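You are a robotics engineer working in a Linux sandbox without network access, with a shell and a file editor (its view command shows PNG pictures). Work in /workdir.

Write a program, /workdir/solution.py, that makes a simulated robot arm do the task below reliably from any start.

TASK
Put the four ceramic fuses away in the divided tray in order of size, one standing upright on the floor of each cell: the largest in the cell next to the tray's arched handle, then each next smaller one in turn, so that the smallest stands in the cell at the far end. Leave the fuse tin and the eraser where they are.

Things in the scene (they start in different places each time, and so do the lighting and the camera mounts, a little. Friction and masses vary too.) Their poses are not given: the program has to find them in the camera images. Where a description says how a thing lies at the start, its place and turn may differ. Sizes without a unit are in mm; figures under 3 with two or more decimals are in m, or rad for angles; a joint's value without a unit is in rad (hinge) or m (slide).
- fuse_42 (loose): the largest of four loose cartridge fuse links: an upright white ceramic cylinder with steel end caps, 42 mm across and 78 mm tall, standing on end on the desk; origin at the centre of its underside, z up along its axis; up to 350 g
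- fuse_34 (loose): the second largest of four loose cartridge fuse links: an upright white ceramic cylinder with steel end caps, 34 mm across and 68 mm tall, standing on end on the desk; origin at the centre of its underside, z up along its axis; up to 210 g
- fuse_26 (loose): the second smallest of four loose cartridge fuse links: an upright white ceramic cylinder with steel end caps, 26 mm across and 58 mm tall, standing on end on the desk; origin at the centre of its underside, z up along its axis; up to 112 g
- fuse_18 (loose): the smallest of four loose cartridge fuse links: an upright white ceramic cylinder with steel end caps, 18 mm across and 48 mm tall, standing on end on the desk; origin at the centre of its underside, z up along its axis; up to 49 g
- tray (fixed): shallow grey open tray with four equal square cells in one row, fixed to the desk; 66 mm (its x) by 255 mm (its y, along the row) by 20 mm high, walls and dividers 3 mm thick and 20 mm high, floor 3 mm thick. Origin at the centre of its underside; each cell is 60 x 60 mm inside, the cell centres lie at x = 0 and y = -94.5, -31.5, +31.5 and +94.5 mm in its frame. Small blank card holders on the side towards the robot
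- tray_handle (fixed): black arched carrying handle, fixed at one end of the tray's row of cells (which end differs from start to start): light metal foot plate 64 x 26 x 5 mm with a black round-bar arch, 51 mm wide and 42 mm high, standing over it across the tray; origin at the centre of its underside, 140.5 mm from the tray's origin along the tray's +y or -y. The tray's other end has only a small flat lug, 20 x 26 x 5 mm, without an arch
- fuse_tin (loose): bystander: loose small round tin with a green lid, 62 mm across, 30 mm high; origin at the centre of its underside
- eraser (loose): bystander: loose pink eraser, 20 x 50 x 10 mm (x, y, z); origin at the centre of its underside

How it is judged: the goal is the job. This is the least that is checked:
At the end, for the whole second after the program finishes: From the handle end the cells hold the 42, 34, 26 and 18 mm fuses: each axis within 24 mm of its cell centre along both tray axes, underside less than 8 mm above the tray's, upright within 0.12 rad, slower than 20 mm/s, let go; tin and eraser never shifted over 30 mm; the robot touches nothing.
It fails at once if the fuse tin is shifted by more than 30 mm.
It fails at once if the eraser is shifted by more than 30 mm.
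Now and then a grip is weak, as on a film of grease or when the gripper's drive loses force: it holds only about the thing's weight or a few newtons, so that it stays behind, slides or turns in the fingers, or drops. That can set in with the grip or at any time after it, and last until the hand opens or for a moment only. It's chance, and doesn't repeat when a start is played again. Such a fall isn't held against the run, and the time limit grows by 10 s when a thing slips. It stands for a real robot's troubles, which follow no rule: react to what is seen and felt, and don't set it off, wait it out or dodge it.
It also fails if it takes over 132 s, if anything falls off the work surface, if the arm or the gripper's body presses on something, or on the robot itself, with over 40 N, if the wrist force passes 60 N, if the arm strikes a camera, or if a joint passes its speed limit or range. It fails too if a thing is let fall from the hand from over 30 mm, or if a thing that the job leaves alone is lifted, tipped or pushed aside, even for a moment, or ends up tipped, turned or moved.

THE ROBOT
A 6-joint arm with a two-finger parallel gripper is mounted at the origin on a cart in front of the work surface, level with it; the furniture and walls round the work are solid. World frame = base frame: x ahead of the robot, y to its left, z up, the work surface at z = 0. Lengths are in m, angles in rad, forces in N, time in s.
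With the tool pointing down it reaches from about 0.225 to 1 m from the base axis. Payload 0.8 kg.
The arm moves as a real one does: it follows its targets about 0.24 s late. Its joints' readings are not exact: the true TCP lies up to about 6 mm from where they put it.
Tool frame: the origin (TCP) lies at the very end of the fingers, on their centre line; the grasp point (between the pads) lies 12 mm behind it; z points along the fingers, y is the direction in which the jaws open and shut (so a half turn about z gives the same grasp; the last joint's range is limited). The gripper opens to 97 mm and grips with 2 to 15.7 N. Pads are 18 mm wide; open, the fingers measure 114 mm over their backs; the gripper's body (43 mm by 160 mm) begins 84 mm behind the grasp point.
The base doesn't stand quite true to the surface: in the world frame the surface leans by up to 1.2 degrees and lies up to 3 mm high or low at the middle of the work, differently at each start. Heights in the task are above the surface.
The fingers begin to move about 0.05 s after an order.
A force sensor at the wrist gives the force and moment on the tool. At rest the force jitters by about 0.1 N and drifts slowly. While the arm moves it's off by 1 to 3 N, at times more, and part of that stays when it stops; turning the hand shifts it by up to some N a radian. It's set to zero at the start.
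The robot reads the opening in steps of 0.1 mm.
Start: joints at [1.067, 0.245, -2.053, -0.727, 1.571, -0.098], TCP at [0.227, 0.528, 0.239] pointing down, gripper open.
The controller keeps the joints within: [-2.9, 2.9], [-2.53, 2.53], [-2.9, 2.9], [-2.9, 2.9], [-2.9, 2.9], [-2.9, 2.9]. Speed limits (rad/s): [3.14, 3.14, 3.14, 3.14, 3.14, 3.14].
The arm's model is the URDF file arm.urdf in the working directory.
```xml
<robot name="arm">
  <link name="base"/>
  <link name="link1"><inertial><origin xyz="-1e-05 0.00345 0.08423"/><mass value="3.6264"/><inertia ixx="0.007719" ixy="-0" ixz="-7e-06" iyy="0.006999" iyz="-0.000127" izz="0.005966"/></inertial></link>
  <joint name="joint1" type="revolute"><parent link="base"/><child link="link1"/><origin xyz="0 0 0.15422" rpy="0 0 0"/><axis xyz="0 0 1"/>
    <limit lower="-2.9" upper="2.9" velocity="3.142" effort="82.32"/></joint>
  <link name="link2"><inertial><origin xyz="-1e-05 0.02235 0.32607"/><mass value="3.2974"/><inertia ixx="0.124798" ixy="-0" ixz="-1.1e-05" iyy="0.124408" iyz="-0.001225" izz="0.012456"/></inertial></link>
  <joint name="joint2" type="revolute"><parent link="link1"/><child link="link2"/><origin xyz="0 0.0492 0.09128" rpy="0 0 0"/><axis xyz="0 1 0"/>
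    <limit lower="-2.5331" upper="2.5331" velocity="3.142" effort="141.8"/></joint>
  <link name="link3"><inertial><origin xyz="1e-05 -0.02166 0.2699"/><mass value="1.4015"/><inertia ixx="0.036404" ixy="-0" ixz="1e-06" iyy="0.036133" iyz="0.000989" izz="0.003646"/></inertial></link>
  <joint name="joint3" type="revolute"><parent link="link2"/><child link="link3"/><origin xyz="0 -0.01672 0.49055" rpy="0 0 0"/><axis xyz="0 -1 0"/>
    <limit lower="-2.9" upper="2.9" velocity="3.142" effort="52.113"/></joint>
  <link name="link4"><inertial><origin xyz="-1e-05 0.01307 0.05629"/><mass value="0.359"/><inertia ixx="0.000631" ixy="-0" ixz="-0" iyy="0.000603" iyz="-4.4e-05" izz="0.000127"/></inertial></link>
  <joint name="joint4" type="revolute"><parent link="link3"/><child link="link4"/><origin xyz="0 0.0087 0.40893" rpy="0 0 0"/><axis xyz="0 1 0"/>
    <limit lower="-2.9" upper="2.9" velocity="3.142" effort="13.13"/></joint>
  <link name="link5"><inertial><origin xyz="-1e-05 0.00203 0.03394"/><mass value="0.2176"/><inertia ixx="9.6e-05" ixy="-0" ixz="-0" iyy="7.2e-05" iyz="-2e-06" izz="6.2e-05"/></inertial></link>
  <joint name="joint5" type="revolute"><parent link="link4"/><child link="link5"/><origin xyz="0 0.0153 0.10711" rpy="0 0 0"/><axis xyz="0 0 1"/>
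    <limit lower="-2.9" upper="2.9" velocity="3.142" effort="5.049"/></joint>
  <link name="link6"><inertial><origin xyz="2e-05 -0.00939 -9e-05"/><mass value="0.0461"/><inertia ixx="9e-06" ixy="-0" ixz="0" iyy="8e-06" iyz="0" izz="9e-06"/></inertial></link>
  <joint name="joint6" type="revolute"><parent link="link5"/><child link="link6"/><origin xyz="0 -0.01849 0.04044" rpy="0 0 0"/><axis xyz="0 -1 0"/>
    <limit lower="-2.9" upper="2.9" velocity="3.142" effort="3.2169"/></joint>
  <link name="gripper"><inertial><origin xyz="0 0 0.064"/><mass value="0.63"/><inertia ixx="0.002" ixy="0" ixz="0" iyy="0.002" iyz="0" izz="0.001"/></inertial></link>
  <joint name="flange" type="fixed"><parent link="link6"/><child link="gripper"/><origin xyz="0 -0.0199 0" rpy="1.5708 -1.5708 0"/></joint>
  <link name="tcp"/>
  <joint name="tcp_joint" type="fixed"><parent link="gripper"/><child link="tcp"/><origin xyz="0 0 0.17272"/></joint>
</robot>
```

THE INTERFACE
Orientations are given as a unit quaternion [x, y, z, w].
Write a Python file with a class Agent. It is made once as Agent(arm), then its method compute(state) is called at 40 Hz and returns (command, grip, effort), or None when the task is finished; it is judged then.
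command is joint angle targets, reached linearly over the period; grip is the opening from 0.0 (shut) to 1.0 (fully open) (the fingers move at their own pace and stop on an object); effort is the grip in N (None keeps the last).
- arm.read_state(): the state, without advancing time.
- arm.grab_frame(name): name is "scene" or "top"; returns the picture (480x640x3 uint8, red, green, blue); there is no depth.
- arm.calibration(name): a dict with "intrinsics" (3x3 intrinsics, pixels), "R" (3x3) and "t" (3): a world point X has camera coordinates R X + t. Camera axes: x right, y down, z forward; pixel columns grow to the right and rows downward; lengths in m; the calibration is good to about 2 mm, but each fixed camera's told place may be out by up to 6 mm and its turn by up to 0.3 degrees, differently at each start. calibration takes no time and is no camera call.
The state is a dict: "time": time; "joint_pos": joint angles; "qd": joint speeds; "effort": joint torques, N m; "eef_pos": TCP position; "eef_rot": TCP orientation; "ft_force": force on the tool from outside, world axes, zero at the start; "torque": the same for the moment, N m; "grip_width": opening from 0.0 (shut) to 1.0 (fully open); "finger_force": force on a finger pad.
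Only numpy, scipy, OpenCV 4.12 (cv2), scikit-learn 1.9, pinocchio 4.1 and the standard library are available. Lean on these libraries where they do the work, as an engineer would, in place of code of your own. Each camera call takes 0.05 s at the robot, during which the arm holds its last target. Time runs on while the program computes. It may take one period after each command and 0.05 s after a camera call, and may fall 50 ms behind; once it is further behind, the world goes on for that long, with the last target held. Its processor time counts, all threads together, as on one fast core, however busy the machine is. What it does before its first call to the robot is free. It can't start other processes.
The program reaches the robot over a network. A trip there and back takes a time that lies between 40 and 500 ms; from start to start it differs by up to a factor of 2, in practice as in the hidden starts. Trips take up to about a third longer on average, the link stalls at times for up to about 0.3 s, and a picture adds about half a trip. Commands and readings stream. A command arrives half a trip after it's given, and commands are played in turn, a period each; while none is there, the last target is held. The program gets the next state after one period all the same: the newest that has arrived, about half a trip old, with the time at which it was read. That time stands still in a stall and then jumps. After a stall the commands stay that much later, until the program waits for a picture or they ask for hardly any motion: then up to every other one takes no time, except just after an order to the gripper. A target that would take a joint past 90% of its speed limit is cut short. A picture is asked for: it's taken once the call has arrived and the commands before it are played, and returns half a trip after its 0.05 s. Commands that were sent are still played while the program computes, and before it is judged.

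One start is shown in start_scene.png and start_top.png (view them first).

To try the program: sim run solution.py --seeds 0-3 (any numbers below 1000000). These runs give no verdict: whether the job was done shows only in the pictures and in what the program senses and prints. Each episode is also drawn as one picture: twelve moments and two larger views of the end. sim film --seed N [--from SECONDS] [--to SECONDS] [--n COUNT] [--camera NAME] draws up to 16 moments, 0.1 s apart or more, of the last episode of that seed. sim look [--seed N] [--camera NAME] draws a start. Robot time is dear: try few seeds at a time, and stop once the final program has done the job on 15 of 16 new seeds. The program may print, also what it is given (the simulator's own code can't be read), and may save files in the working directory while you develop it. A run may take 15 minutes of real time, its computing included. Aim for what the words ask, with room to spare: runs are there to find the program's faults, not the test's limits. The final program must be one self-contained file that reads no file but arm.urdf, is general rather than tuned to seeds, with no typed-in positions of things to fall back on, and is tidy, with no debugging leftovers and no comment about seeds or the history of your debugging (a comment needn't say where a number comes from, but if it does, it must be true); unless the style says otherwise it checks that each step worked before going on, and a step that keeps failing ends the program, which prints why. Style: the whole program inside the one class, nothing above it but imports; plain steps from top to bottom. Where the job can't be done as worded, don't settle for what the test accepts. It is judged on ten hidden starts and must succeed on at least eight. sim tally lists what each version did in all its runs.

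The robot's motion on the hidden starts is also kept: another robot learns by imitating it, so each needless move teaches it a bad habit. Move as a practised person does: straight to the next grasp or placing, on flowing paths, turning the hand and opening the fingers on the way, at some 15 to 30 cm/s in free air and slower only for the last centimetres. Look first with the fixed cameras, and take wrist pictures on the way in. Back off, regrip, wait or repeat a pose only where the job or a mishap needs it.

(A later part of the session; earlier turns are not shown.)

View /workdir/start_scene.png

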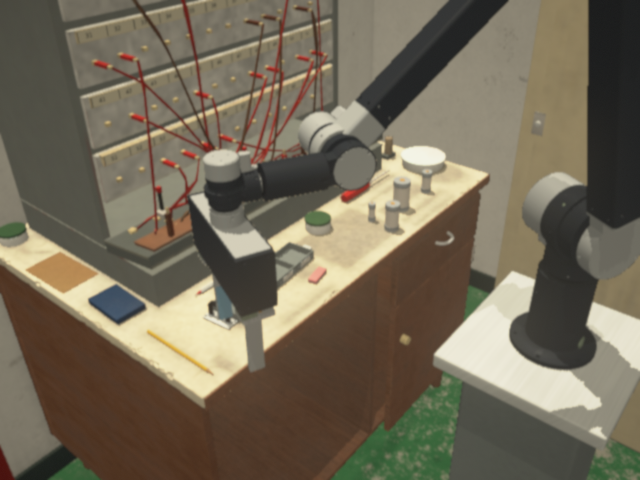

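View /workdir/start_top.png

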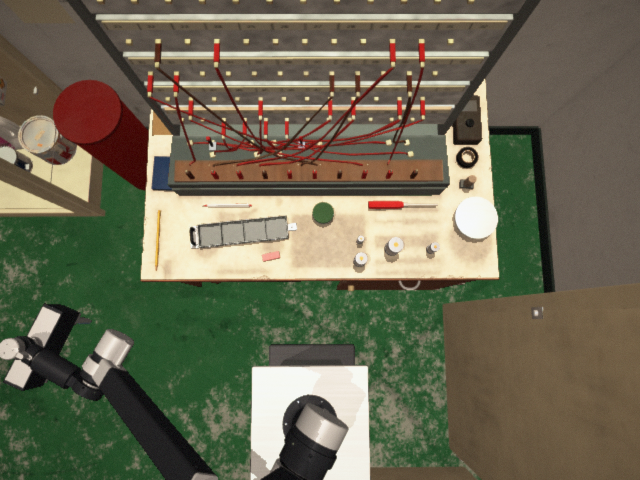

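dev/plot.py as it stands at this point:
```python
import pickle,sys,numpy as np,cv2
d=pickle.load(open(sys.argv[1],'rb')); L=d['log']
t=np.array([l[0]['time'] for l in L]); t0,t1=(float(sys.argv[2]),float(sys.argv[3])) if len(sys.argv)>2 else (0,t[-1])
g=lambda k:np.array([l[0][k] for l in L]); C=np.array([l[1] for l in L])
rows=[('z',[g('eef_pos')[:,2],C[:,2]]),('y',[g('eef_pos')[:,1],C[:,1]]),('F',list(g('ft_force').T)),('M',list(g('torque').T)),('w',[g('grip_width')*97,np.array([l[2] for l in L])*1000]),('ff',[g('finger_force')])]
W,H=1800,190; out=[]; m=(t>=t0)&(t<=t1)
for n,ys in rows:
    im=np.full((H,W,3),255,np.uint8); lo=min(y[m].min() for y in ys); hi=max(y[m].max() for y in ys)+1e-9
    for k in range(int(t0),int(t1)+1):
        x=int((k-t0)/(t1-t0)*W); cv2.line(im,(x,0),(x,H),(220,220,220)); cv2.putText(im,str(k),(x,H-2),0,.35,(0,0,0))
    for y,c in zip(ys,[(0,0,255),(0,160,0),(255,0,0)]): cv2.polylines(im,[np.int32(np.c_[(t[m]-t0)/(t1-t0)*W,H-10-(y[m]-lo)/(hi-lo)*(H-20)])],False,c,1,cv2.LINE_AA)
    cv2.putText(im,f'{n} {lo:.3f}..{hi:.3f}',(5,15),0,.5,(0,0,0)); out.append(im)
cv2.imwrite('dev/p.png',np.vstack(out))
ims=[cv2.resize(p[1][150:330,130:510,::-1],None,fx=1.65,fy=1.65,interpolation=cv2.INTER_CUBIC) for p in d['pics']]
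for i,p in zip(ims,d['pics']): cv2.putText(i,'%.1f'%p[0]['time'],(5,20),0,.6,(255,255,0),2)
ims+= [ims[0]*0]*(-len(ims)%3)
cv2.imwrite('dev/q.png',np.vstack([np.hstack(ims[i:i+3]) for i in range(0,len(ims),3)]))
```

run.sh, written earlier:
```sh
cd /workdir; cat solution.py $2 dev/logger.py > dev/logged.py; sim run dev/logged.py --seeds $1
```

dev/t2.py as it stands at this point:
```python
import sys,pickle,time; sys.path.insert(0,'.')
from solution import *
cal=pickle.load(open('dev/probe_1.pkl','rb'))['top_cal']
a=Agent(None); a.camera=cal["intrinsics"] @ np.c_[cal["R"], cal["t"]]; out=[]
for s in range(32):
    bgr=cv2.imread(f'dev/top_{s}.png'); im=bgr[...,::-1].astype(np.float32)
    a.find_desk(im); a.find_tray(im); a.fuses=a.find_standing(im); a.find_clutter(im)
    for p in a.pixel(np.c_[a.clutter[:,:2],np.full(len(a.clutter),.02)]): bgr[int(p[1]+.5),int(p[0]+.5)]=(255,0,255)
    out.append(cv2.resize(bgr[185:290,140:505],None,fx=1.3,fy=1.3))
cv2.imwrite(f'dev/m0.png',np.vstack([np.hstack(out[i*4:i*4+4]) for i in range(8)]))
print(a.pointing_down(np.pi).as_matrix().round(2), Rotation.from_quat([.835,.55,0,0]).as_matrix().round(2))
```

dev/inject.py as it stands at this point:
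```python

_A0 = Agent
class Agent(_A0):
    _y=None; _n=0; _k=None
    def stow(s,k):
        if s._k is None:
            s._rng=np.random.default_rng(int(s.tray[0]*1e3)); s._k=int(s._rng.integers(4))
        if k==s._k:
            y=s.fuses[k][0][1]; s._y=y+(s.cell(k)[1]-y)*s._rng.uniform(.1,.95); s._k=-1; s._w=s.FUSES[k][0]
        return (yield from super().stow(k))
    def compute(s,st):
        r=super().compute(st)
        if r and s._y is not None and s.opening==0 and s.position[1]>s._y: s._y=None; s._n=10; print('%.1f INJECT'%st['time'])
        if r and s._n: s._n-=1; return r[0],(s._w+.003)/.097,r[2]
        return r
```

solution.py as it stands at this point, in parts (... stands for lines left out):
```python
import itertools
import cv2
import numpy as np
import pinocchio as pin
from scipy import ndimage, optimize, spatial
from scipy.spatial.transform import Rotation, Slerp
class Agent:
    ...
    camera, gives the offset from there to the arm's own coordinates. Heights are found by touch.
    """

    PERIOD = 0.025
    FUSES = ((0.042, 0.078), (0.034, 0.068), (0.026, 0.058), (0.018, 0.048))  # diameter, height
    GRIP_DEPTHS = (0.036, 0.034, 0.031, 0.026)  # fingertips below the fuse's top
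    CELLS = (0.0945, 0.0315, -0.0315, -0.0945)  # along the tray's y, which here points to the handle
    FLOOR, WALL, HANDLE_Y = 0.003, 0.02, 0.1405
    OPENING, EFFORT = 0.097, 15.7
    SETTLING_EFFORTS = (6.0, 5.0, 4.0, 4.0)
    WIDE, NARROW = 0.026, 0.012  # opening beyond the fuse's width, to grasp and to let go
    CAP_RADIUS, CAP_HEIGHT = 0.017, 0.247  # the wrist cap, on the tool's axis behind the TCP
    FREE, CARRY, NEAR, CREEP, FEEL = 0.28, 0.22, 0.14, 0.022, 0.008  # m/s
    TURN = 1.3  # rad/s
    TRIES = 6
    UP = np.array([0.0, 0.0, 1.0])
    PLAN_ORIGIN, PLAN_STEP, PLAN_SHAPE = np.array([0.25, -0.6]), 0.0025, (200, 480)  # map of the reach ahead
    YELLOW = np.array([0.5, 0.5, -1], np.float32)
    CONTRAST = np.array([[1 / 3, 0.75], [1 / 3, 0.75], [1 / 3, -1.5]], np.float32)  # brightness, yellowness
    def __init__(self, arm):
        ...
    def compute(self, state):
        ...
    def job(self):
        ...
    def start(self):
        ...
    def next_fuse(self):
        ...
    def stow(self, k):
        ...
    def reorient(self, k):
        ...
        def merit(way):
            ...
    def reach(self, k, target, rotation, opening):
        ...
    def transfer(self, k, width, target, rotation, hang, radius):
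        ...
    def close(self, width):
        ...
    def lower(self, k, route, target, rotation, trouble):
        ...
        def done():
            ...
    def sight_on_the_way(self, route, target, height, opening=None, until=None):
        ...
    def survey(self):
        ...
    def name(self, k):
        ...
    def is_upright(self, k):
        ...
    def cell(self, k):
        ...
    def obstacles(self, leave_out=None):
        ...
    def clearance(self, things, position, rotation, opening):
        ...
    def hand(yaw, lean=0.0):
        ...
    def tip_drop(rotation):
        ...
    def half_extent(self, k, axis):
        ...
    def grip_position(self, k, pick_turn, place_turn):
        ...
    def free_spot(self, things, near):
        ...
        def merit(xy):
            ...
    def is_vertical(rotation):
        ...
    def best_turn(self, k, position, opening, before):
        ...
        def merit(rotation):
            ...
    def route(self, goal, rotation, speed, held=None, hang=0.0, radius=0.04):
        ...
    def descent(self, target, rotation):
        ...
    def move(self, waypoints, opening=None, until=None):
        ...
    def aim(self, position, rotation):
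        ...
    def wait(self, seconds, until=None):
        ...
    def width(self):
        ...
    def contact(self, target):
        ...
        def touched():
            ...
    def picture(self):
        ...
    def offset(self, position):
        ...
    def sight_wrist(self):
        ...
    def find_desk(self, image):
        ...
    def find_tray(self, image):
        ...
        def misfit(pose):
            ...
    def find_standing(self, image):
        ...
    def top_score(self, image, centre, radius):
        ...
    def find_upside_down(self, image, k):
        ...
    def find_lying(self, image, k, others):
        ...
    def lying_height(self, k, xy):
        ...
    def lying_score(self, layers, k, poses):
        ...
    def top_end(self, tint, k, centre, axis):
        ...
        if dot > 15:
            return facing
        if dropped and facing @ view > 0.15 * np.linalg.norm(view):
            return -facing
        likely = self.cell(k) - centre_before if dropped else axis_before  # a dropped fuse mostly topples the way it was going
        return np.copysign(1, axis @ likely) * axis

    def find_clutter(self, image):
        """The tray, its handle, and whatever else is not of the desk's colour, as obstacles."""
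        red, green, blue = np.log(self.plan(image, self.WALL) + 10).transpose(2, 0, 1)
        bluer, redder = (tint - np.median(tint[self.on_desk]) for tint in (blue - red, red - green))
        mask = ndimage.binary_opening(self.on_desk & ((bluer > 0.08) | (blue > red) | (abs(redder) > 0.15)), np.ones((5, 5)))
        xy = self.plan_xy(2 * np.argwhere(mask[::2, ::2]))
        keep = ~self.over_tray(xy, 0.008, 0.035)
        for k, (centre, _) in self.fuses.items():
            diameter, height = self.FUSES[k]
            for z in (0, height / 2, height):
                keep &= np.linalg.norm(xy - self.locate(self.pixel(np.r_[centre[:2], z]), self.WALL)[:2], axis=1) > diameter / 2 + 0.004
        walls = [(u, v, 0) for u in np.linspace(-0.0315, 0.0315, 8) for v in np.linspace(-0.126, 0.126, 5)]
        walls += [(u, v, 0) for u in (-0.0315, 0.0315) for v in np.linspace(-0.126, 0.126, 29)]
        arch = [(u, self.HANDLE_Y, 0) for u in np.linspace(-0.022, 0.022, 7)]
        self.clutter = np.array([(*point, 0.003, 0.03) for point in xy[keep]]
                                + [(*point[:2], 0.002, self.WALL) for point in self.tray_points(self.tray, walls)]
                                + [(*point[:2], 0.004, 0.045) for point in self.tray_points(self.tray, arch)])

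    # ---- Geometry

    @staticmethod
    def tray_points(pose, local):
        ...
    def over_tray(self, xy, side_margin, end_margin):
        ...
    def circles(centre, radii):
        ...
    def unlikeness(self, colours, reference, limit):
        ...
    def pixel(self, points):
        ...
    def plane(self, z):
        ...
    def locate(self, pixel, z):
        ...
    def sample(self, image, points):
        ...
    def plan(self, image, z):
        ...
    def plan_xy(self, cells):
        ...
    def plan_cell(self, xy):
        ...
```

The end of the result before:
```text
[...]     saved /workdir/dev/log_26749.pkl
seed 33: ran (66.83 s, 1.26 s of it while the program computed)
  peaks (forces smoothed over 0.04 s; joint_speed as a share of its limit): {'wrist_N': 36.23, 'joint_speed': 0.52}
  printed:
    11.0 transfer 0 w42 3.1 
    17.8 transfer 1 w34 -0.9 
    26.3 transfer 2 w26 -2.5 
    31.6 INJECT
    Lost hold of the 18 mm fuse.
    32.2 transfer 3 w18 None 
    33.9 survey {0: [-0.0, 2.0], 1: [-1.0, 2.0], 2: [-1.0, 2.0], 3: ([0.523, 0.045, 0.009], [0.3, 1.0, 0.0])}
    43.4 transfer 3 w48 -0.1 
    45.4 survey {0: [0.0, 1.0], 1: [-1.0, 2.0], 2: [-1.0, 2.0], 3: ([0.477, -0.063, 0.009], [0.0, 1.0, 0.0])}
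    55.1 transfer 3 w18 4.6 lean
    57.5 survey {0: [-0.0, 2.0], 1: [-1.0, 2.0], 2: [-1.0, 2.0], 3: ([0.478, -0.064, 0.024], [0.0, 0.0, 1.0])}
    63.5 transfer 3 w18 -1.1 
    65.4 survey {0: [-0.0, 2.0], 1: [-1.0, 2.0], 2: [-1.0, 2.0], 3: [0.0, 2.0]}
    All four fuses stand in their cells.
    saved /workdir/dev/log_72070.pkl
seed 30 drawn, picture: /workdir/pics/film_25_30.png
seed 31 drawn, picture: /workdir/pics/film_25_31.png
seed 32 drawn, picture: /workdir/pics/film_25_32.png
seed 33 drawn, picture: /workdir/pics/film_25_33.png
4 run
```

```bash
cd /workdir; python dev/plot.py dev/log_26749.pkl 18 46; python - <<'E'
import pickle,numpy as np
for f in ('26749','25490','72070'):
    L=pickle.load(open(f'dev/log_{f}.pkl','rb'))['log']; F=[np.linalg.norm(l[0]['ft_force']) for l in L]; i=np.argmax(F); print(f)
    for s,c,o in L[i-30:i+10:2]: print('%.2f z%.1f cz%.1f'%(s['time'],s['eef_pos'][2]*1e3,c[2]*1e3),s['ft_force'].round(1),'w%.1f o%.0f ff%.1f'%(s['grip_width']*97,o*1e3,s['finger_force']))
E
```

View /workdir/dev/p.png

View /workdir/pics/film_25_32.png

```text
26749
48.80 z94.8 cz50.5 [ 0.  -0.2  0.3] w52.0 o52 ff0.0
48.85 z94.4 cz43.5 [-0.4 -0.3 -0.8] w52.0 o52 ff0.0
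48.90 z93.2 cz37.1 [ 0.9 -1.4  1.1] w52.0 o52 ff0.0
48.94 z91.3 cz32.0 [ 0.7 -0.2  0.9] w52.0 o52 ff0.0
49.00 z86.3 cz28.8 [0.5 0.1 0.9] w52.0 o52 ff0.0
49.04 z81.3 cz27.4 [0.5 1.  0.2] w52.0 o52 ff0.0
49.10 z73.7 cz27.0 [-0.7  0.5  1.1] w52.0 o52 ff0.0
49.15 z66.6 cz27.0 [-0.7 -0.2  0.7] w52.0 o52 ff0.0
49.20 z59.4 cz27.0 [-0.7 -0.5  0.6] w52.0 o52 ff0.0
49.25 z52.4 cz27.0 [-0.9 -0.3  0.7] w52.0 o52 ff0.0
49.30 z45.9 cz27.0 [-0.2  0.1  0.1] w52.0 o52 ff0.0
49.34 z41.1 cz27.0 [0.4 0.  0.3] w52.0 o52 ff0.0
49.39 z36.4 cz27.0 [ 0.   0.4 -0.2] w52.0 o0 ff0.0
49.44 z34.0 cz27.0 [-10.4  13.6  26.5] w52.0 o0 ff13.2
49.49 z33.7 cz27.0 [-19.3  23.5  39.8] w51.8 o0 ff20.1
49.54 z33.7 cz27.0 [-21.2  24.5  39.6] w51.6 o0 ff19.7
49.78 z28.9 cz27.0 [-2.7  2.1 13.3] w25.7 o0 ff15.7
49.83 z28.9 cz27.5 [-1.4  1.   6.7] w25.7 o0 ff15.7
49.88 z28.9 cz29.1 [-1.6  1.3  8.3] w25.7 o0 ff15.7
49.92 z28.9 cz32.6 [-1.6  1.2  8. ] w25.7 o0 ff15.7
25490
34.66 z5.0 cz1.7 [-0.1 -0.3  0.1] w44.0 o44 ff0.0
34.72 z4.5 cz1.3 [-0.  -0.4  0.2] w44.0 o44 ff0.0
34.75 z4.3 cz0.9 [-0.2 -0.5  0.3] w44.0 o44 ff0.0
34.82 z3.7 cz0.5 [-0.1 -0.6  0.2] w44.0 o44 ff0.0
34.84 z3.5 cz0.1 [-0.2 -0.6  0.1] w44.0 o44 ff0.0
34.92 z2.9 cz-0.3 [ 0.  -0.4  0.1] w44.0 o44 ff0.0
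34.94 z2.7 cz-0.7 [-0.2 -0.4  0.7] w44.0 o44 ff0.4
35.01 z2.5 cz2.6 [-7.3 -1.  12. ] w44.0 o44 ff6.1
35.07 z2.5 cz2.8 [-12.7  -1.4  19.6] w43.9 o44 ff9.9
35.10 z2.4 cz3.4 [-15.6  -1.7  23.6] w43.9 o44 ff11.9
35.16 z2.4 cz4.2 [-17.8  -1.7  28. ] w43.9 o44 ff14.1
35.22 z2.3 cz5.0 [-19.3  -2.   32. ] w43.9 o44 ff16.2
35.25 z2.3 cz5.4 [-18.5  -1.9  31.4] w43.9 o44 ff15.9
35.31 z2.3 cz5.5 [-18.4  -1.9  31.4] w43.9 o44 ff15.8
35.37 z2.3 cz5.5 [-18.3  -1.9  31.3] w43.9 o44 ff15.8
35.41 z2.3 cz5.5 [-17.7  -2.1  33.9] w43.9 o44 ff17.1
35.45 z2.4 cz5.5 [-13.6  -1.8  28.6] w43.9 o44 ff14.4
35.51 z2.5 cz5.5 [-4.9 -1.2 16.1] w43.9 o44 ff8.0
35.57 z2.5 cz5.5 [-1.2 -0.9  9.4] w44.0 o44 ff4.7
35.61 z2.6 cz5.5 [-0.7 -0.8  7.6] w44.0 o44 ff3.8
72070
37.73 z3.8 cz0.4 [ 0.2 -0.1  0.3] w74.0 o74 ff0.0
37.77 z3.4 cz-0.0 [0.2 0.  0. ] w74.0 o74 ff0.0
37.83 z3.0 cz-0.4 [ 0.3 -0.2  0.2] w74.0 o74 ff0.0
37.88 z2.6 cz-0.8 [ 0.3 -0.1  0.1] w74.0 o74 ff0.0
37.92 z2.2 cz-1.2 [ 0.3 -0.1  0.2] w74.0 o74 ff0.0
37.97 z2.0 cz-1.6 [-3.3  0.6  7.7] w74.0 o74 ff3.8
38.02 z1.9 cz2.1 [-6.9  1.3 13. ] w74.0 o74 ff6.4
38.08 z1.9 cz2.5 [-9.6  1.9 16.8] w74.0 o74 ff8.3
38.10 z1.9 cz3.3 [-11.    2.1  19. ] w74.0 o74 ff9.4
38.17 z1.8 cz4.1 [-15.1   3.   25.1] w74.0 o74 ff12.3
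38.23 z1.8 cz4.7 [-18.4   3.5  30.4] w74.0 o74 ff14.9
38.26 z1.8 cz5.0 [-18.6   3.6  30.1] w74.0 o74 ff14.8
38.33 z1.8 cz5.0 [-18.7   3.7  30.2] w74.0 o74 ff14.9
38.37 z1.8 cz5.0 [-18.7   3.6  30.2] w74.0 o74 ff14.9
38.42 z1.8 cz5.0 [-18.2   3.8  30.8] w74.0 o74 ff15.2
38.46 z1.8 cz5.0 [-17.2   3.9  32.1] w74.0 o74 ff15.8
38.52 z1.9 cz5.0 [-11.3   2.6  23.2] w74.0 o74 ff11.5
38.58 z1.9 cz5.0 [-5.9  1.5 15.8] w74.0 o74 ff7.8
38.62 z1.9 cz5.0 [-3.8  1.2 13.2] w74.0 o74 ff6.5
38.67 z2.0 cz5.0 [-2.4  1.1 11.1] w74.0 o74 ff5.6
```

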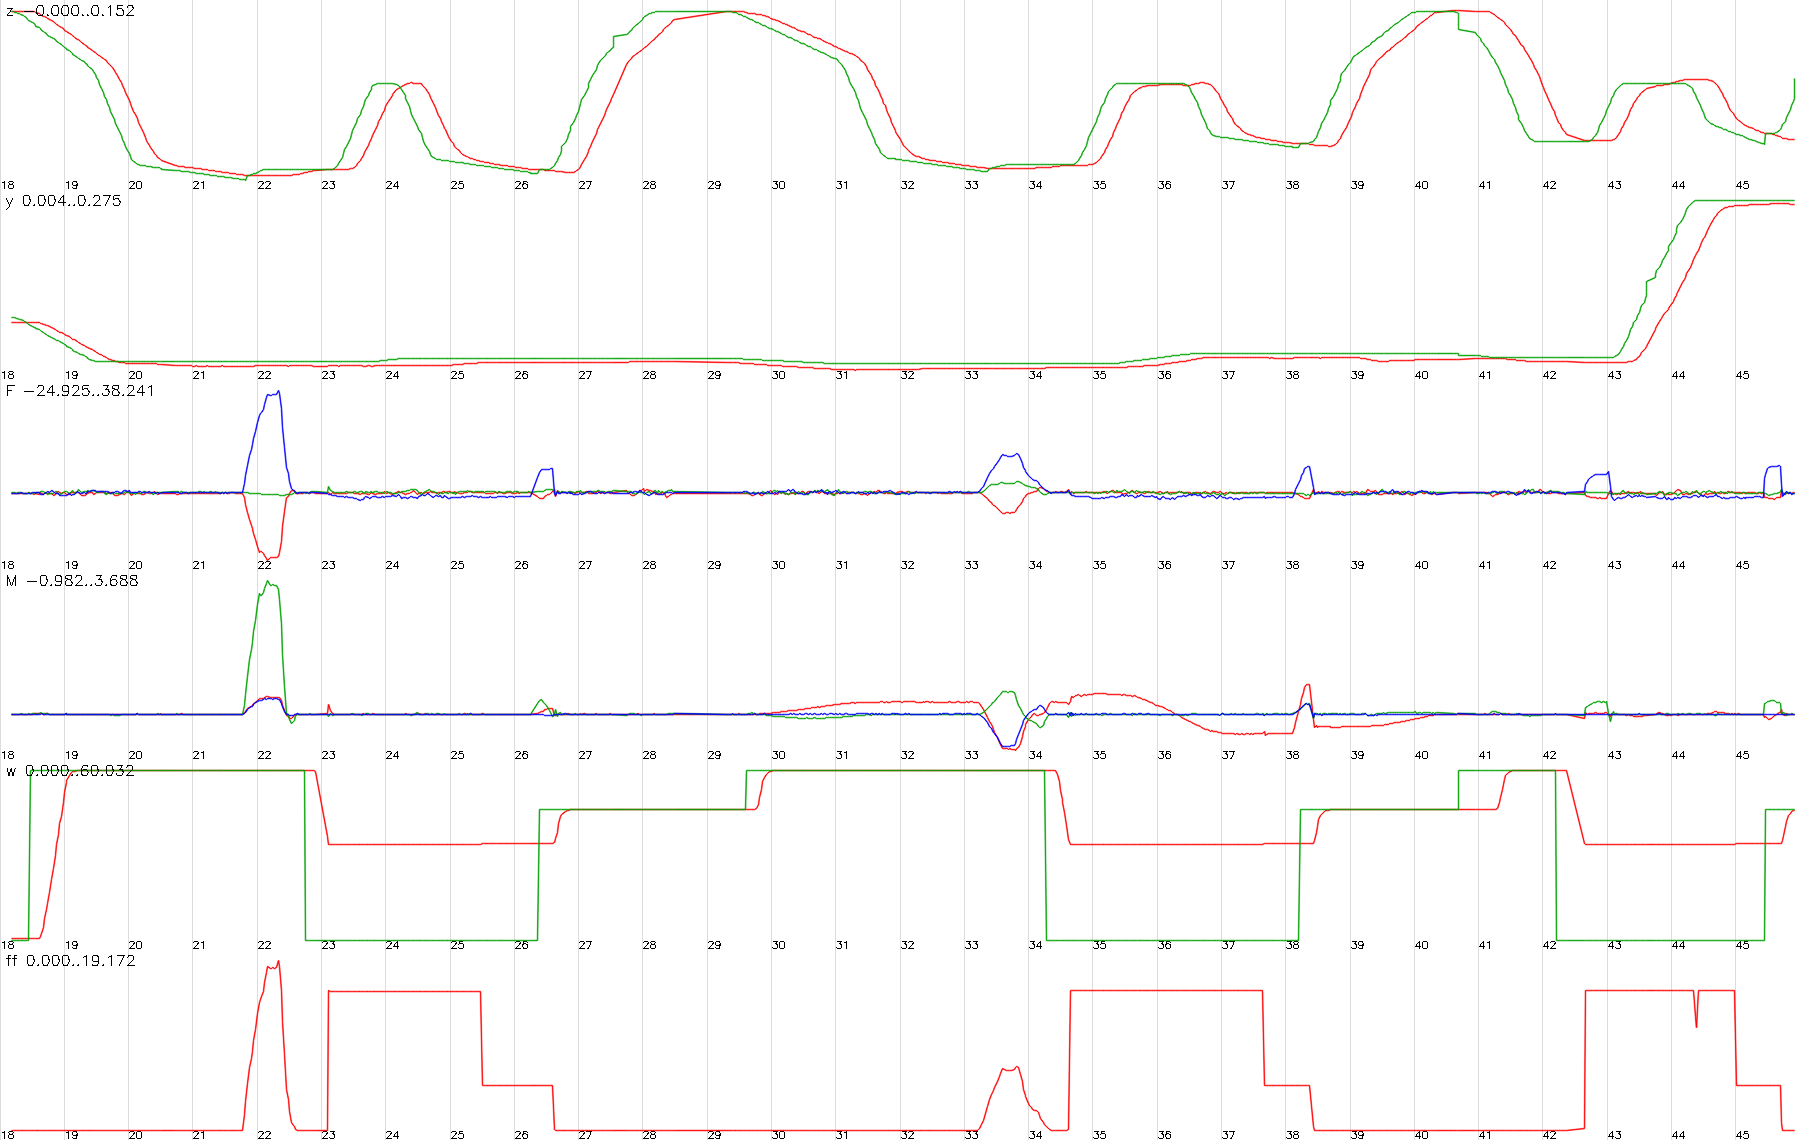

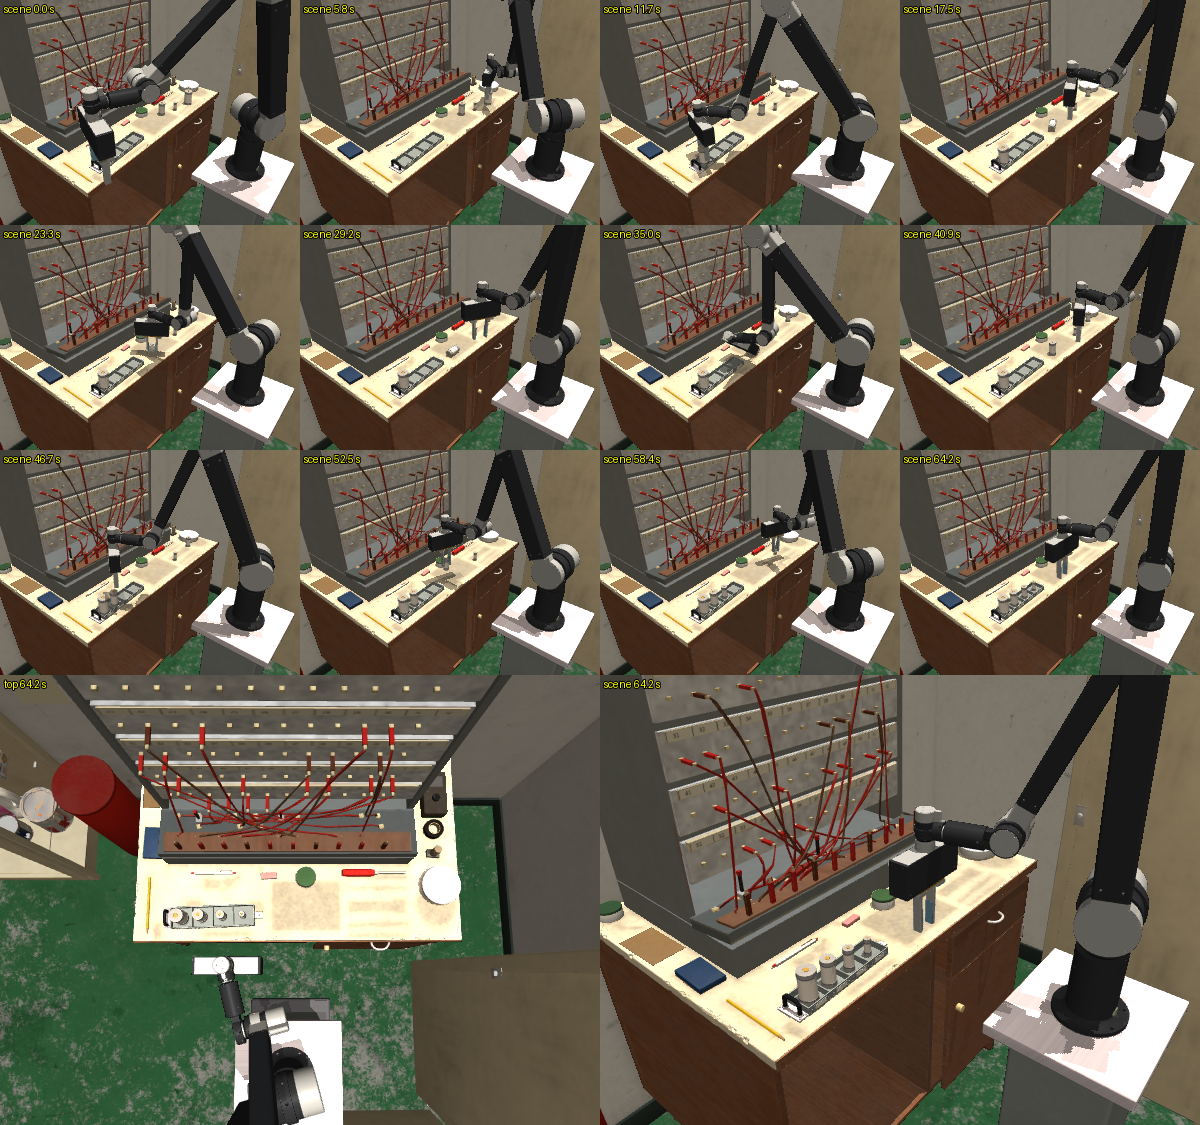

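```bash
cd /workdir; sim film --seed 32 --from 48.9 --to 50 --n 4; cat > dev/t9.py <<'E'
import sys,pickle,glob; sys.path.insert(0,'.')
from solution import *
d=pickle.load(open('dev/log_26749.pkl','rb')); P=d['pics']; a=Agent(None); cal=d['cal']['top']; a.camera=cal["intrinsics"] @ np.c_[cal["R"], cal["t"]]
im=P[0][1].astype(np.float32); a.find_desk(im); a.find_tray(im); a.fuses=a.find_standing(im); a.find_clutter(im)
s,c,o=min(d['log'],key=lambda l:abs(l[0]['time']-49.5)); R=Rotation.from_quat(s['eef_rot']); print(c,s['eef_pos'],R.as_matrix().round(2),s['torque'],s['ft_force'])
b=cv2.resize(P[0][1][...,::-1],None,fx=8,fy=8,interpolation=cv2.INTER_CUBIC); px=lambda p:np.int32((a.pixel(p)+.5)*8-.5)
for p in a.clutter: cv2.circle(b,tuple(px(np.r_[p[:2],.03])),2,(255,0,255),-1)
for sd in (-1,1): cv2.polylines(b,[px(c+R.apply([(x,sd*y,0) for x,y in ((-.009,.026),(.009,.026),(.009,.0345),(-.009,.0345))]))],True,(0,0,255),2)
cv2.imwrite('dev/z.png',b[180*8:290*8,380*8:510*8])
E
python dev/t9.py
```

View /workdir/dev/z.png

```text
picture: /workdir/pics/part_1_32.png
[ 0.50739576 -0.37332539  0.027     ] [ 0.50816876 -0.37872888  0.03370526] [[ 0.94 -0.35  0.  ]
 [-0.35 -0.94 -0.  ]
 [ 0.    0.   -1.  ]] [ 3.1013267  3.8434654 -0.7361132] [-19.29144862  23.45178102  39.84630227]
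```

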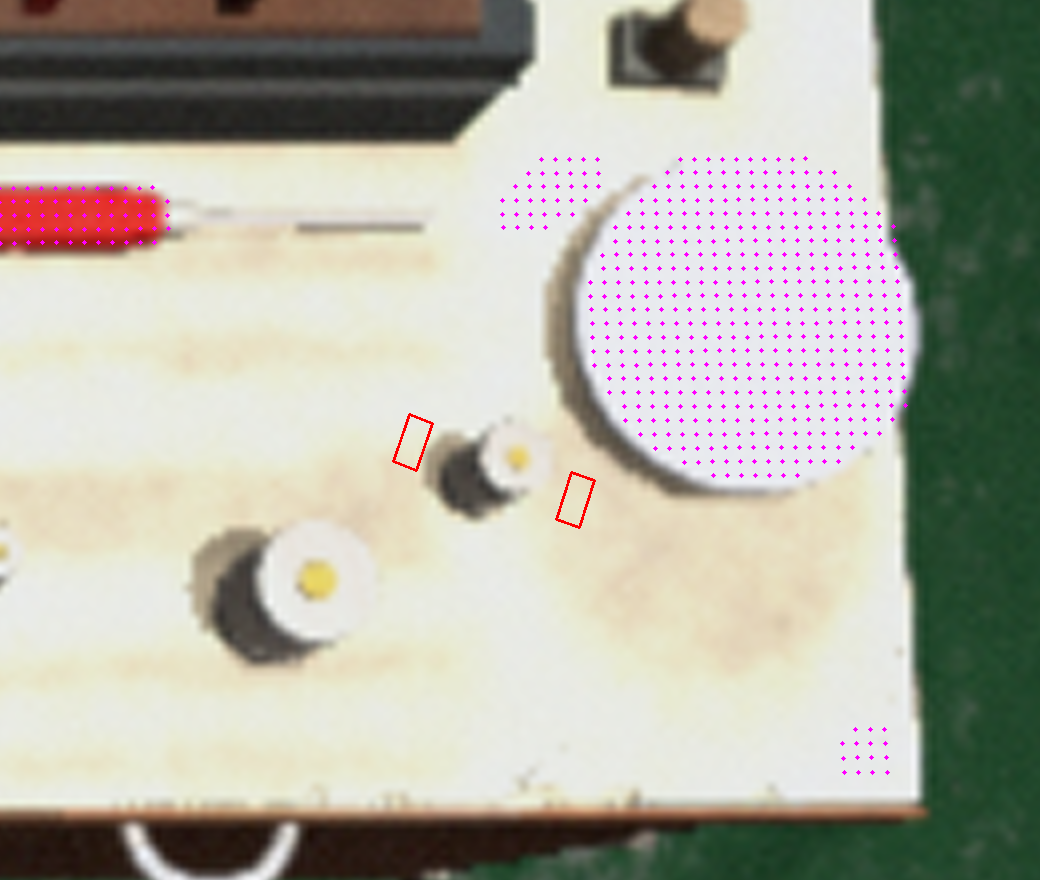

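```bash
cd /workdir; python - <<'E'
s=open('solution.py').read()
def rep(a,b,n=1):
    global s
    assert a in s,a
    s=s.replace(a,b) if n==0 else s.replace(a,b,n)
def cut(a,b,new):
    global s
    i=s.index(a); j=s.index(b,i); s=s[:i]+new+s[j:]
cut("    def find_clutter","        walls = [(u",'''    def find_clutter(self, image):
        """Obstacles: the tray, its handle, and a box round each other thing that is not of the desk's colour."""
        red, green, blue = np.log(self.plan(image, self.CLUTTER) + 10).transpose(2, 0, 1)
        bluer, redder = (tint - np.median(tint[self.on_desk]) for tint in (blue - red, red - green))
        xy = self.plan_xy(np.moveaxis(np.indices(self.PLAN_SHAPE), 0, -1))
        mask = self.on_desk & ~self.over_tray(xy, 0.008, 0.035) & ((bluer > 0.08) | (blue > red + 0.01) | (abs(redder) > 0.15))
        for k, (centre, _) in self.fuses.items():
            diameter, height = self.FUSES[k]
            for z in (0, height / 2, height):
                mask &= np.linalg.norm(xy - self.locate(self.pixel(np.r_[centre[:2], z]), self.CLUTTER)[:2], axis=2) > diameter / 2 + 0.003
        boxes = np.zeros_like(mask)
        for box in ndimage.find_objects(ndimage.label(ndimage.binary_opening(mask, np.ones((5, 5))))[0]):
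            boxes[box] = True
        outlines = boxes & ~ndimage.binary_erosion(boxes)
        things = [(*point, 0.003, self.CLUTTER) for point in xy[outlines][::2]]
        things += [(*point, 0.01, self.CLUTTER) for point in xy[::5, ::5][ndimage.binary_erosion(boxes, iterations=3)[::5, ::5]]]
''')
rep('''np.array([(*point, 0.003, 0.03) for point in xy[keep]]
                                + [''','''np.array(things + [''')
rep("FLOOR, WALL, HANDLE_Y = 0.003, 0.02, 0.1405\n","FLOOR, WALL, HANDLE_Y = 0.003, 0.02, 0.1405\n    CLUTTER = 0.035  # the height allowed for other things on the desk\n")
open('solution.py','w').write(s)
E
cat > dev/t2.py <<'E'
import sys,pickle,time; sys.path.insert(0,'.')
from solution import *
cal=pickle.load(open('dev/probe_1.pkl','rb'))['top_cal']; out=[]
for s in range(80):
    a=Agent(None); a.camera=cal["intrinsics"] @ np.c_[cal["R"], cal["t"]]
    bgr=cv2.imread(f'dev/top_{s}.png'); im=bgr[...,::-1].astype(np.float32)
    a.find_desk(im); a.find_tray(im); a.fuses=a.find_standing(im); a.find_clutter(im)
    bgr=cv2.resize(bgr,None,fx=2,fy=2)
    for p in a.pixel(np.c_[a.clutter[:,:2],np.full(len(a.clutter),.035)]): cv2.circle(bgr,(int(p[0]*2+1),int(p[1]*2+1)),1,(255,0,255),-1)
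    r=a.hand(1.1); C=[]
    for k in range(4):
        d,h=a.FUSES[k]; pick=a.fuses[k][0]+(h/2-a.GRIP_DEPTHS[k])*a.UP; pl=a.cell(k)+(h-a.GRIP_DEPTHS[k])*a.UP
        r=a.best_turn(k,pick,d+a.WIDE,r); c1=a.clearance(a.obstacles(k),pick,r,d+a.WIDE); y1=r.as_euler('xyz',True)[2]
        for sd in (-1,1): cv2.polylines(bgr,[np.int32(a.pixel(pick+r.apply([(x,sd*(y+d/2),0) for x,y in ((-.009,.013),(.009,.013),(.009,.0215),(-.009,.0215))]))*2+1)],True,(0,0,255),1)
        r=a.best_turn(k,pl,d+a.NARROW,r); C.append((round(c1*1e3),round(y1),round(1e3*a.clearance(a.obstacles(k),pl,r,d+a.NARROW)),round(r.as_euler('xyz',True)[2]))); a.fuses[k]=(a.cell(k)+h/2*a.UP,a.UP)
    m=min(c[0] for c in C); out.append((m,bgr[370:580,380:1020]))
    if m<14 or s<8: print(s,len(a.clutter),C)
out=[o[1] for o in sorted(out,key=lambda o:o[0])][:24]
cv2.imwrite(f'dev/m0.png',np.vstack([np.hstack(out[i*3:i*3+3]) for i in range(8)]))
E
python dev/t2.py
```

View /workdir/dev/m0.png

```text
0 415 [(55, 20, 15, 50), (66, 20, 16, 40), (33, 20, 10, 20), (54, 20, 7, -10)]
1 435 [(37, 20, 17, 70), (31, 20, 16, -40), (18, -50, 10, -20), (77, -20, 7, 10)]
2 429 [(16, 50, 19, 60), (31, 20, 17, 50), (17, -60, 10, -20), (51, -20, 6, -10)]
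3 400 [(22, -30, 17, -60), (39, -20, 17, -50), (41, -20, 10, -20), (39, -20, 6, 0)]
4 411 [(21, 40, 19, 60), (41, 20, 17, 50), (62, 20, 10, 20), (40, 20, 7, 40)]
5 401 [(31, 20, 17, 60), (17, -60, 17, -60), (57, -20, 10, -20), (24, -20, 6, 0)]
6 417 [(25, 20, 18, 60), (17, 40, 17, 50), (18, 50, 10, 20), (19, 40, 7, 40)]
7 442 [(33, 20, 18, 60), (45, 20, 17, 50), (77, 20, 10, 20), (18, -30, 6, 0)]
11 421 [(35, 20, 21, 60), (26, 20, 16, 40), (47, 20, 10, 20), (11, 0, 7, -10)]
60 427 [(21, -10, 21, -60), (59, -20, 15, -40), (10, -30, 10, -20), (77, -20, 7, 10)]
70 411 [(27, 20, 20, 70), (12, -80, 17, -50), (41, -20, 10, -20), (45, -20, 6, 0)]
```

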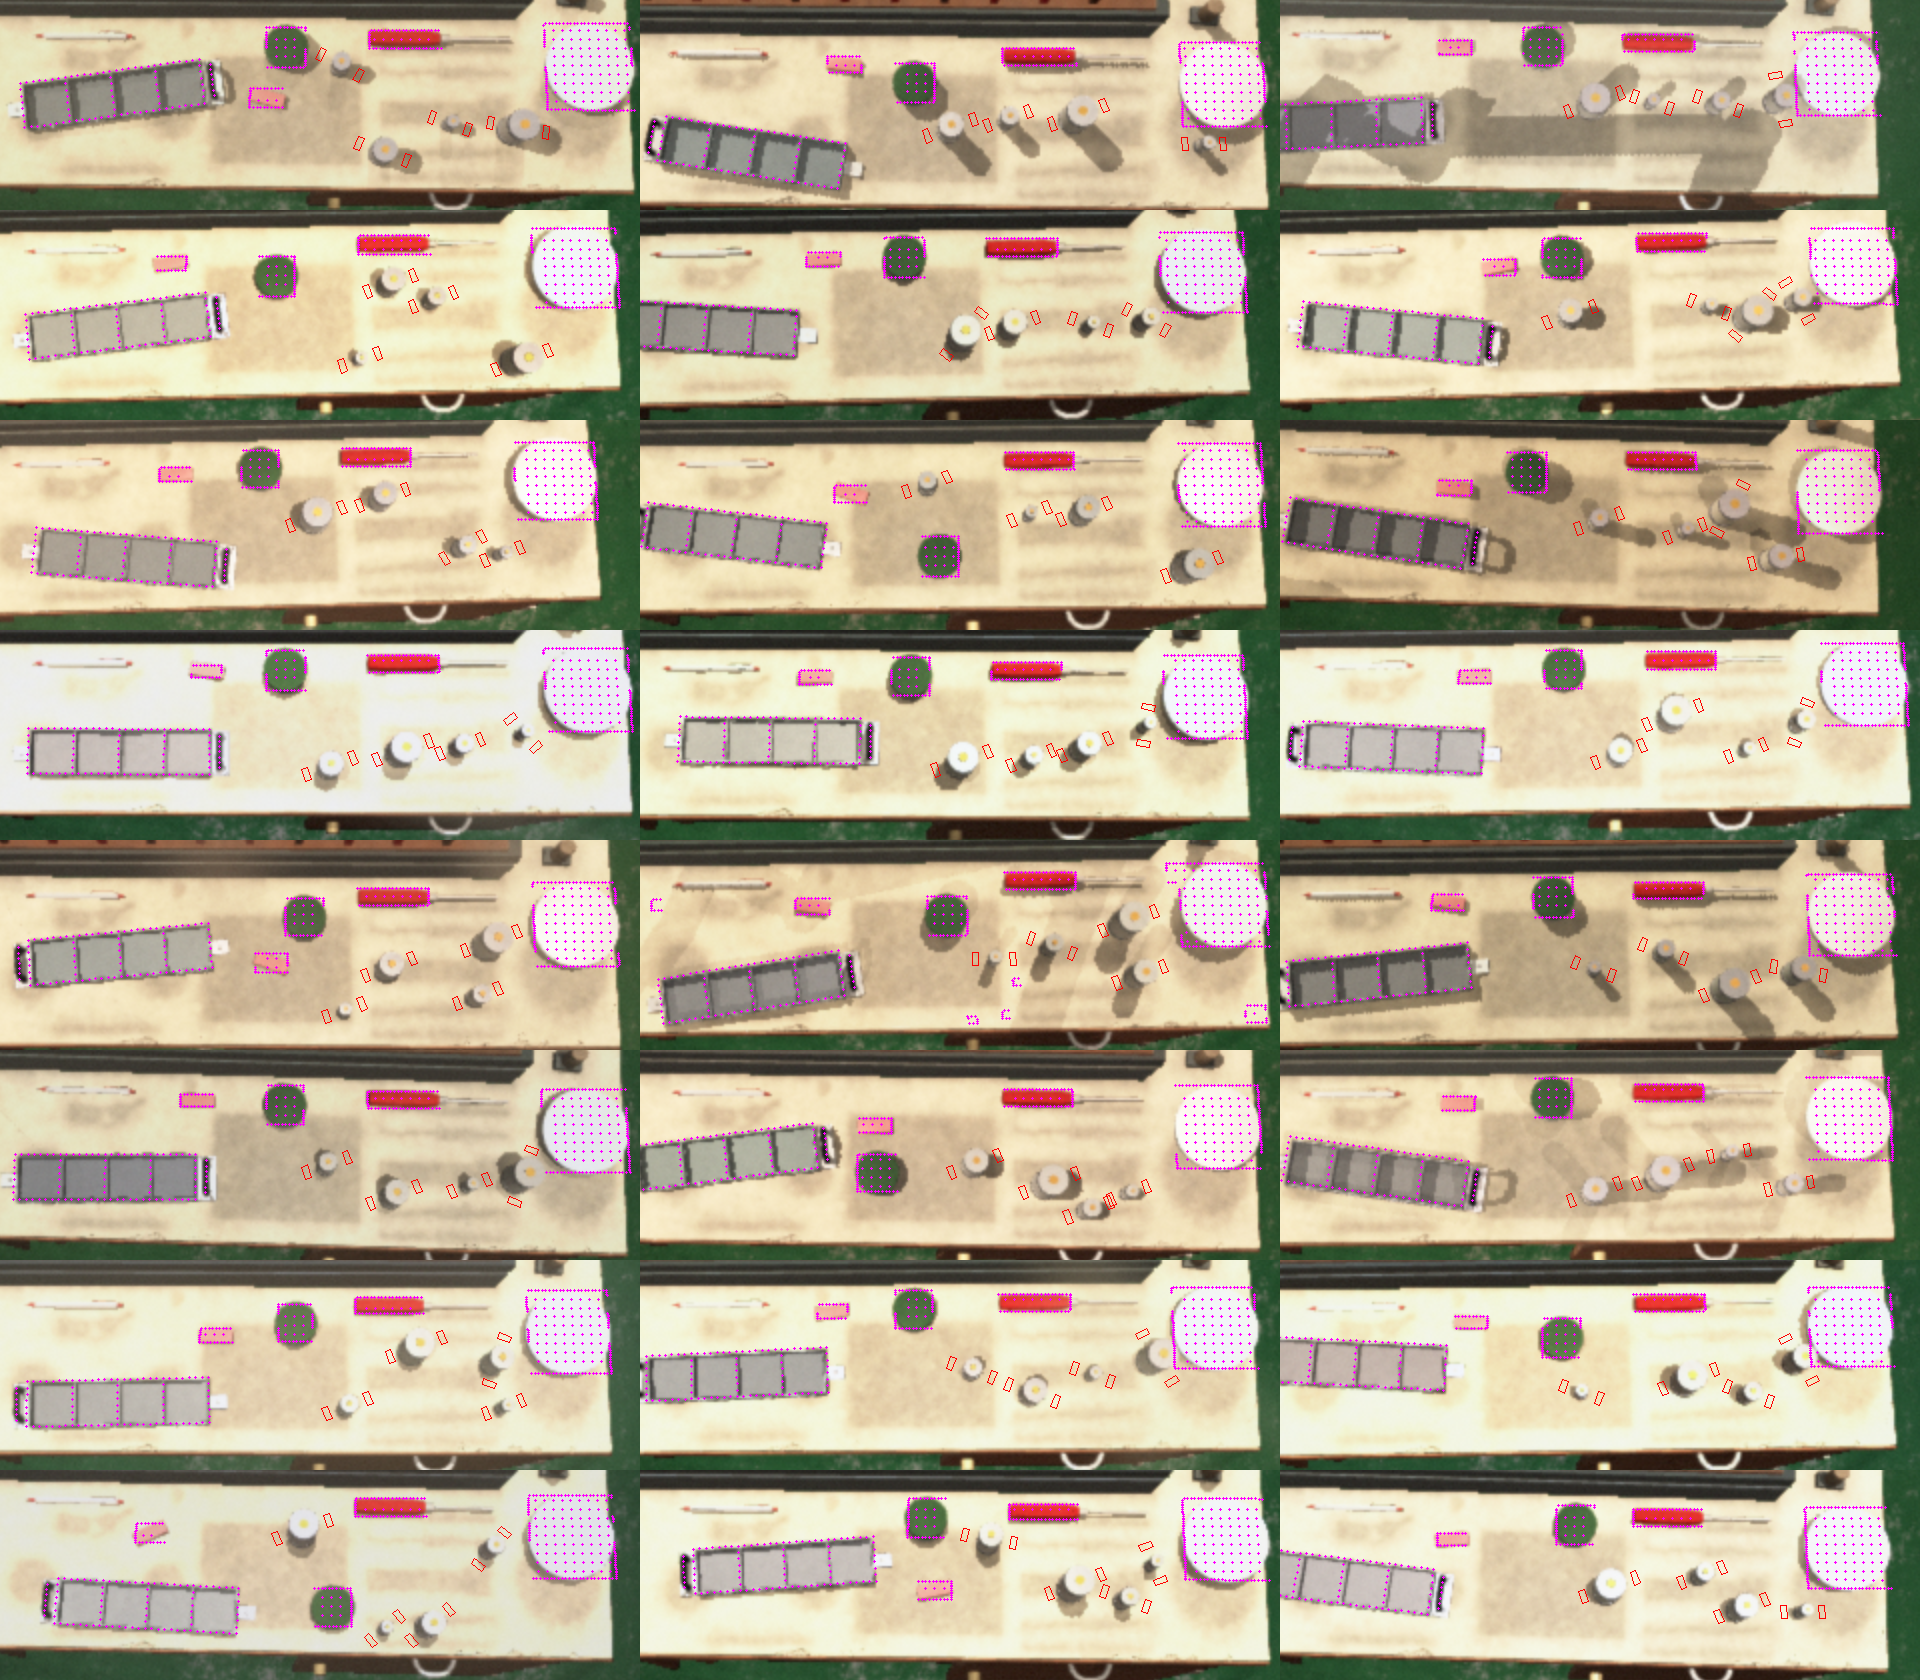

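```bash
cd /workdir; sed -i 's/0.022, 0.008  # m\/s/0.022, 0.005  # m\/s/' solution.py; rm dev/log_*; sed 's/uniform(.1,.95)/uniform(.8,.97)/; s/int(s._rng.integers(4))/int(s._rng.integers(3))/' dev/inject.py > dev/inject2.py
sed 's/uniform(.1,.95)/uniform(.15,.4)/; s/int(s._rng.integers(4))/2/' dev/inject.py > dev/inject3.py; cat >> dev/inject3.py <<'E'
    _w0=1
    def top_end(s,*a):
        r=super().top_end(*a)
        if s._w0: s._w0=0; return -r
        return r
E
bash dev/run.sh 40-42 dev/inject2.py; bash dev/run.sh 43 dev/inject3.py
```

```text
seed 40: ran (69.33 s, 0.95 s of it while the program computed)
  peaks (forces smoothed over 0.04 s; joint_speed as a share of its limit): {'wrist_N': 37.32, 'joint_speed': 0.51}
  printed:
    9.9 transfer 0 w42 -3.7 
    18.2 transfer 1 w34 -4.5 
    25.0 INJECT
    Lost hold of the 26 mm fuse.
    25.5 transfer 2 w26 None 
    27.1 survey {0: [1.0, 2.0], 1: [3.0, 3.0], 2: ([0.556, 0.07, 0.013], [0.1, 1.0, 0.0]), 3: ([0.465, -0.314, 0.024], [0.0, 0.0, 1.0])}
    37.9 transfer 2 w58 1.7 
    40.1 survey {0: [1.0, 2.0], 1: [3.0, 3.0], 2: ([0.471, 0.005, 0.013], [-0.0, 1.0, 0.0]), 3: ([0.465, -0.314, 0.024], [0.0, 0.0, 1.0])}
    50.9 transfer 2 w26 4.5 lean
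    53.3 survey {0: [1.0, 2.0], 1: [3.0, 3.0], 2: ([0.474, 0.004, 0.029], [0.0, 0.0, 1.0]), 3: ([0.465, -0.314, 0.024], [0.0, 0.0, 1.0])}
    58.2 transfer 2 w26 -1.3 
    66.0 transfer 3 w18 -3.6 
    67.9 survey {0: [1.0, 2.0], 1: [3.0, 3.0], 2: [2.0, 1.0], 3: [0.0, 2.0]}
    All four fuses stand in their cells.
    saved /workdir/dev/log_65041.pkl
seed 41: ran (69.05 s, 0.98 s of it while the program computed)
  peaks (forces smoothed over 0.04 s; joint_speed as a share of its limit): {'wrist_N': 16.84, 'joint_speed': 0.5}
  printed:
    12.2 transfer 0 w42 -11.6 
    17.9 INJECT
    Lost hold of the 34 mm fuse.
    18.5 transfer 1 w34 None 
    20.4 survey {0: [-0.0, 3.0], 1: ([0.522, 0.129, 0.029], [1.0, 0.2, 0.0]), 2: ([0.454, -0.332, 0.029], [0.0, 0.0, 1.0]), 3: ([0.433, -0.145, 0.024], [0.0, 0.0, 1.0])}
    The grip on the 34 mm fuse is weak: putting it back to grip it anew.
    30.6 transfer 1 w34 22.2 
    32.8 survey {0: [-0.0, 3.0], 1: ([0.514, -0.184, 0.017], [-0.1, 1.0, 0.0]), 2: ([0.454, -0.332, 0.029], [0.0, 0.0, 1.0]), 3: ([0.433, -0.145, 0.024], [0.0, 0.0, 1.0])}
    42.2 transfer 1 w34 9.8 lean
    44.4 survey {0: [-0.0, 3.0], 1: ([0.516, -0.193, 0.034], [0.0, 0.0, 1.0]), 2: ([0.454, -0.332, 0.029], [0.0, 0.0, 1.0]), 3: ([0.433, -0.145, 0.024], [0.0, 0.0, 1.0])}
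    50.8 transfer 1 w34 -7.0 
    59.2 transfer 2 w26 -8.2 
    65.5 transfer 3 w18 -2.5 
    67.6 survey {0: [-0.0, 3.0], 1: [1.0, 3.0], 2: [-1.0, 3.0], 3: [1.0, 2.0]}
    All four fuses stand in their cells.
    saved /workdir/dev/log_73251.pkl
seed 42: ran (65.47 s, 1.01 s of it while the program computed)
  peaks (forces smoothed over 0.04 s; joint_speed as a share of its limit): {'wrist_N': 33.86, 'joint_speed': 0.53}
  printed:
    8.6 INJECT
    Lost hold of the 42 mm fuse.
    9.6 transfer 0 w42 None 
    11.2 survey {0: ([0.543, 0.057, 0.033], [-0.3, 1.0, 0.0]), 1: ([0.433, -0.351, 0.034], [0.0, 0.0, 1.0]), 2: ([0.543, -0.069, 0.029], [0.0, 0.0, 1.0]), 3: ([0.414, -0.245, 0.024], [0.0, 0.0, 1.0])}
    18.8 transfer 0 w42 14.6 
    20.8 survey {0: ([0.52, -0.34, 0.021], [0.0, 1.0, 0.0]), 1: ([0.433, -0.351, 0.034], [0.0, 0.0, 1.0]), 2: ([0.543, -0.069, 0.029], [0.0, 0.0, 1.0]), 3: ([0.414, -0.245, 0.024], [0.0, 0.0, 1.0])}
    32.4 transfer 0 w42 2.3 lean
    34.8 survey {0: ([0.521, -0.344, 0.039], [0.0, 0.0, 1.0]), 1: ([0.433, -0.351, 0.034], [0.0, 0.0, 1.0]), 2: ([0.543, -0.069, 0.029], [0.0, 0.0, 1.0]), 3: ([0.414, -0.245, 0.024], [0.0, 0.0, 1.0])}
    40.9 transfer 0 w42 4.4 
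    48.6 transfer 1 w34 5.7 
    54.6 transfer 2 w26 4.4 
    62.1 transfer 3 w18 6.5 
    64.1 survey {0: [2.0, 1.0], 1: [3.0, 1.0], 2: [2.0, 3.0], 3: [2.0, 3.0]}
    All four fuses stand in their cells.
    saved /workdir/dev/log_84411.pkl
seed 40 drawn, picture: /workdir/pics/film_28_40.png
seed 41 drawn, picture: /workdir/pics/film_28_41.png
seed 42 drawn, picture: /workdir/pics/film_28_42.png
3 run
seed 43: ran (77.28 s, 1.5 s of it while the program computed)
  peaks (forces smoothed over 0.04 s; joint_speed as a share of its limit): {'wrist_N': 13.34, 'joint_speed': 0.47}
  printed:
    11.0 transfer 0 w42 -2.8 
    18.4 transfer 1 w34 -2.6 
    23.1 INJECT
    Lost hold of the 26 mm fuse.
    23.7 transfer 2 w26 None 
    25.1 survey {0: [1.0, 2.0], 1: [0.0, 2.0], 2: ([0.452, -0.092, 0.013], [0.4, -0.9, -0.0]), 3: ([0.436, -0.163, 0.024], [0.0, 0.0, 1.0])}
    35.7 transfer 2 w26 6.4 lean
    38.0 survey {0: [1.0, 2.0], 1: [-0.0, 2.0], 2: ([0.458, -0.284, 0.029], [-0.0, -0.0, -1.0]), 3: ([0.436, -0.163, 0.024], [0.0, 0.0, 1.0])}
    44.8 transfer 2 w26 8.5 lean
    47.2 survey {0: [1.0, 2.0], 1: [-0.0, 2.0], 2: ([0.456, -0.282, 0.013], [-0.0, -1.0, -0.0]), 3: ([0.436, -0.163, 0.024], [0.0, 0.0, 1.0])}
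    57.1 transfer 2 w26 6.6 lean
    59.5 survey {0: [1.0, 2.0], 1: [0.0, 2.0], 2: ([0.458, -0.285, 0.029], [0.0, 0.0, 1.0]), 3: ([0.436, -0.163, 0.024], [0.0, 0.0, 1.0])}
    66.4 transfer 2 w26 -3.2 
    73.9 transfer 3 w18 -1.8 
    75.8 survey {0: [1.0, 2.0], 1: [-0.0, 2.0], 2: [-3.0, 3.0], 3: [-0.0, 3.0]}
    All four fuses stand in their cells.
    saved /workdir/dev/log_12837.pkl
seed 43 drawn, picture: /workdir/pics/film_29_43.png
1 run
```

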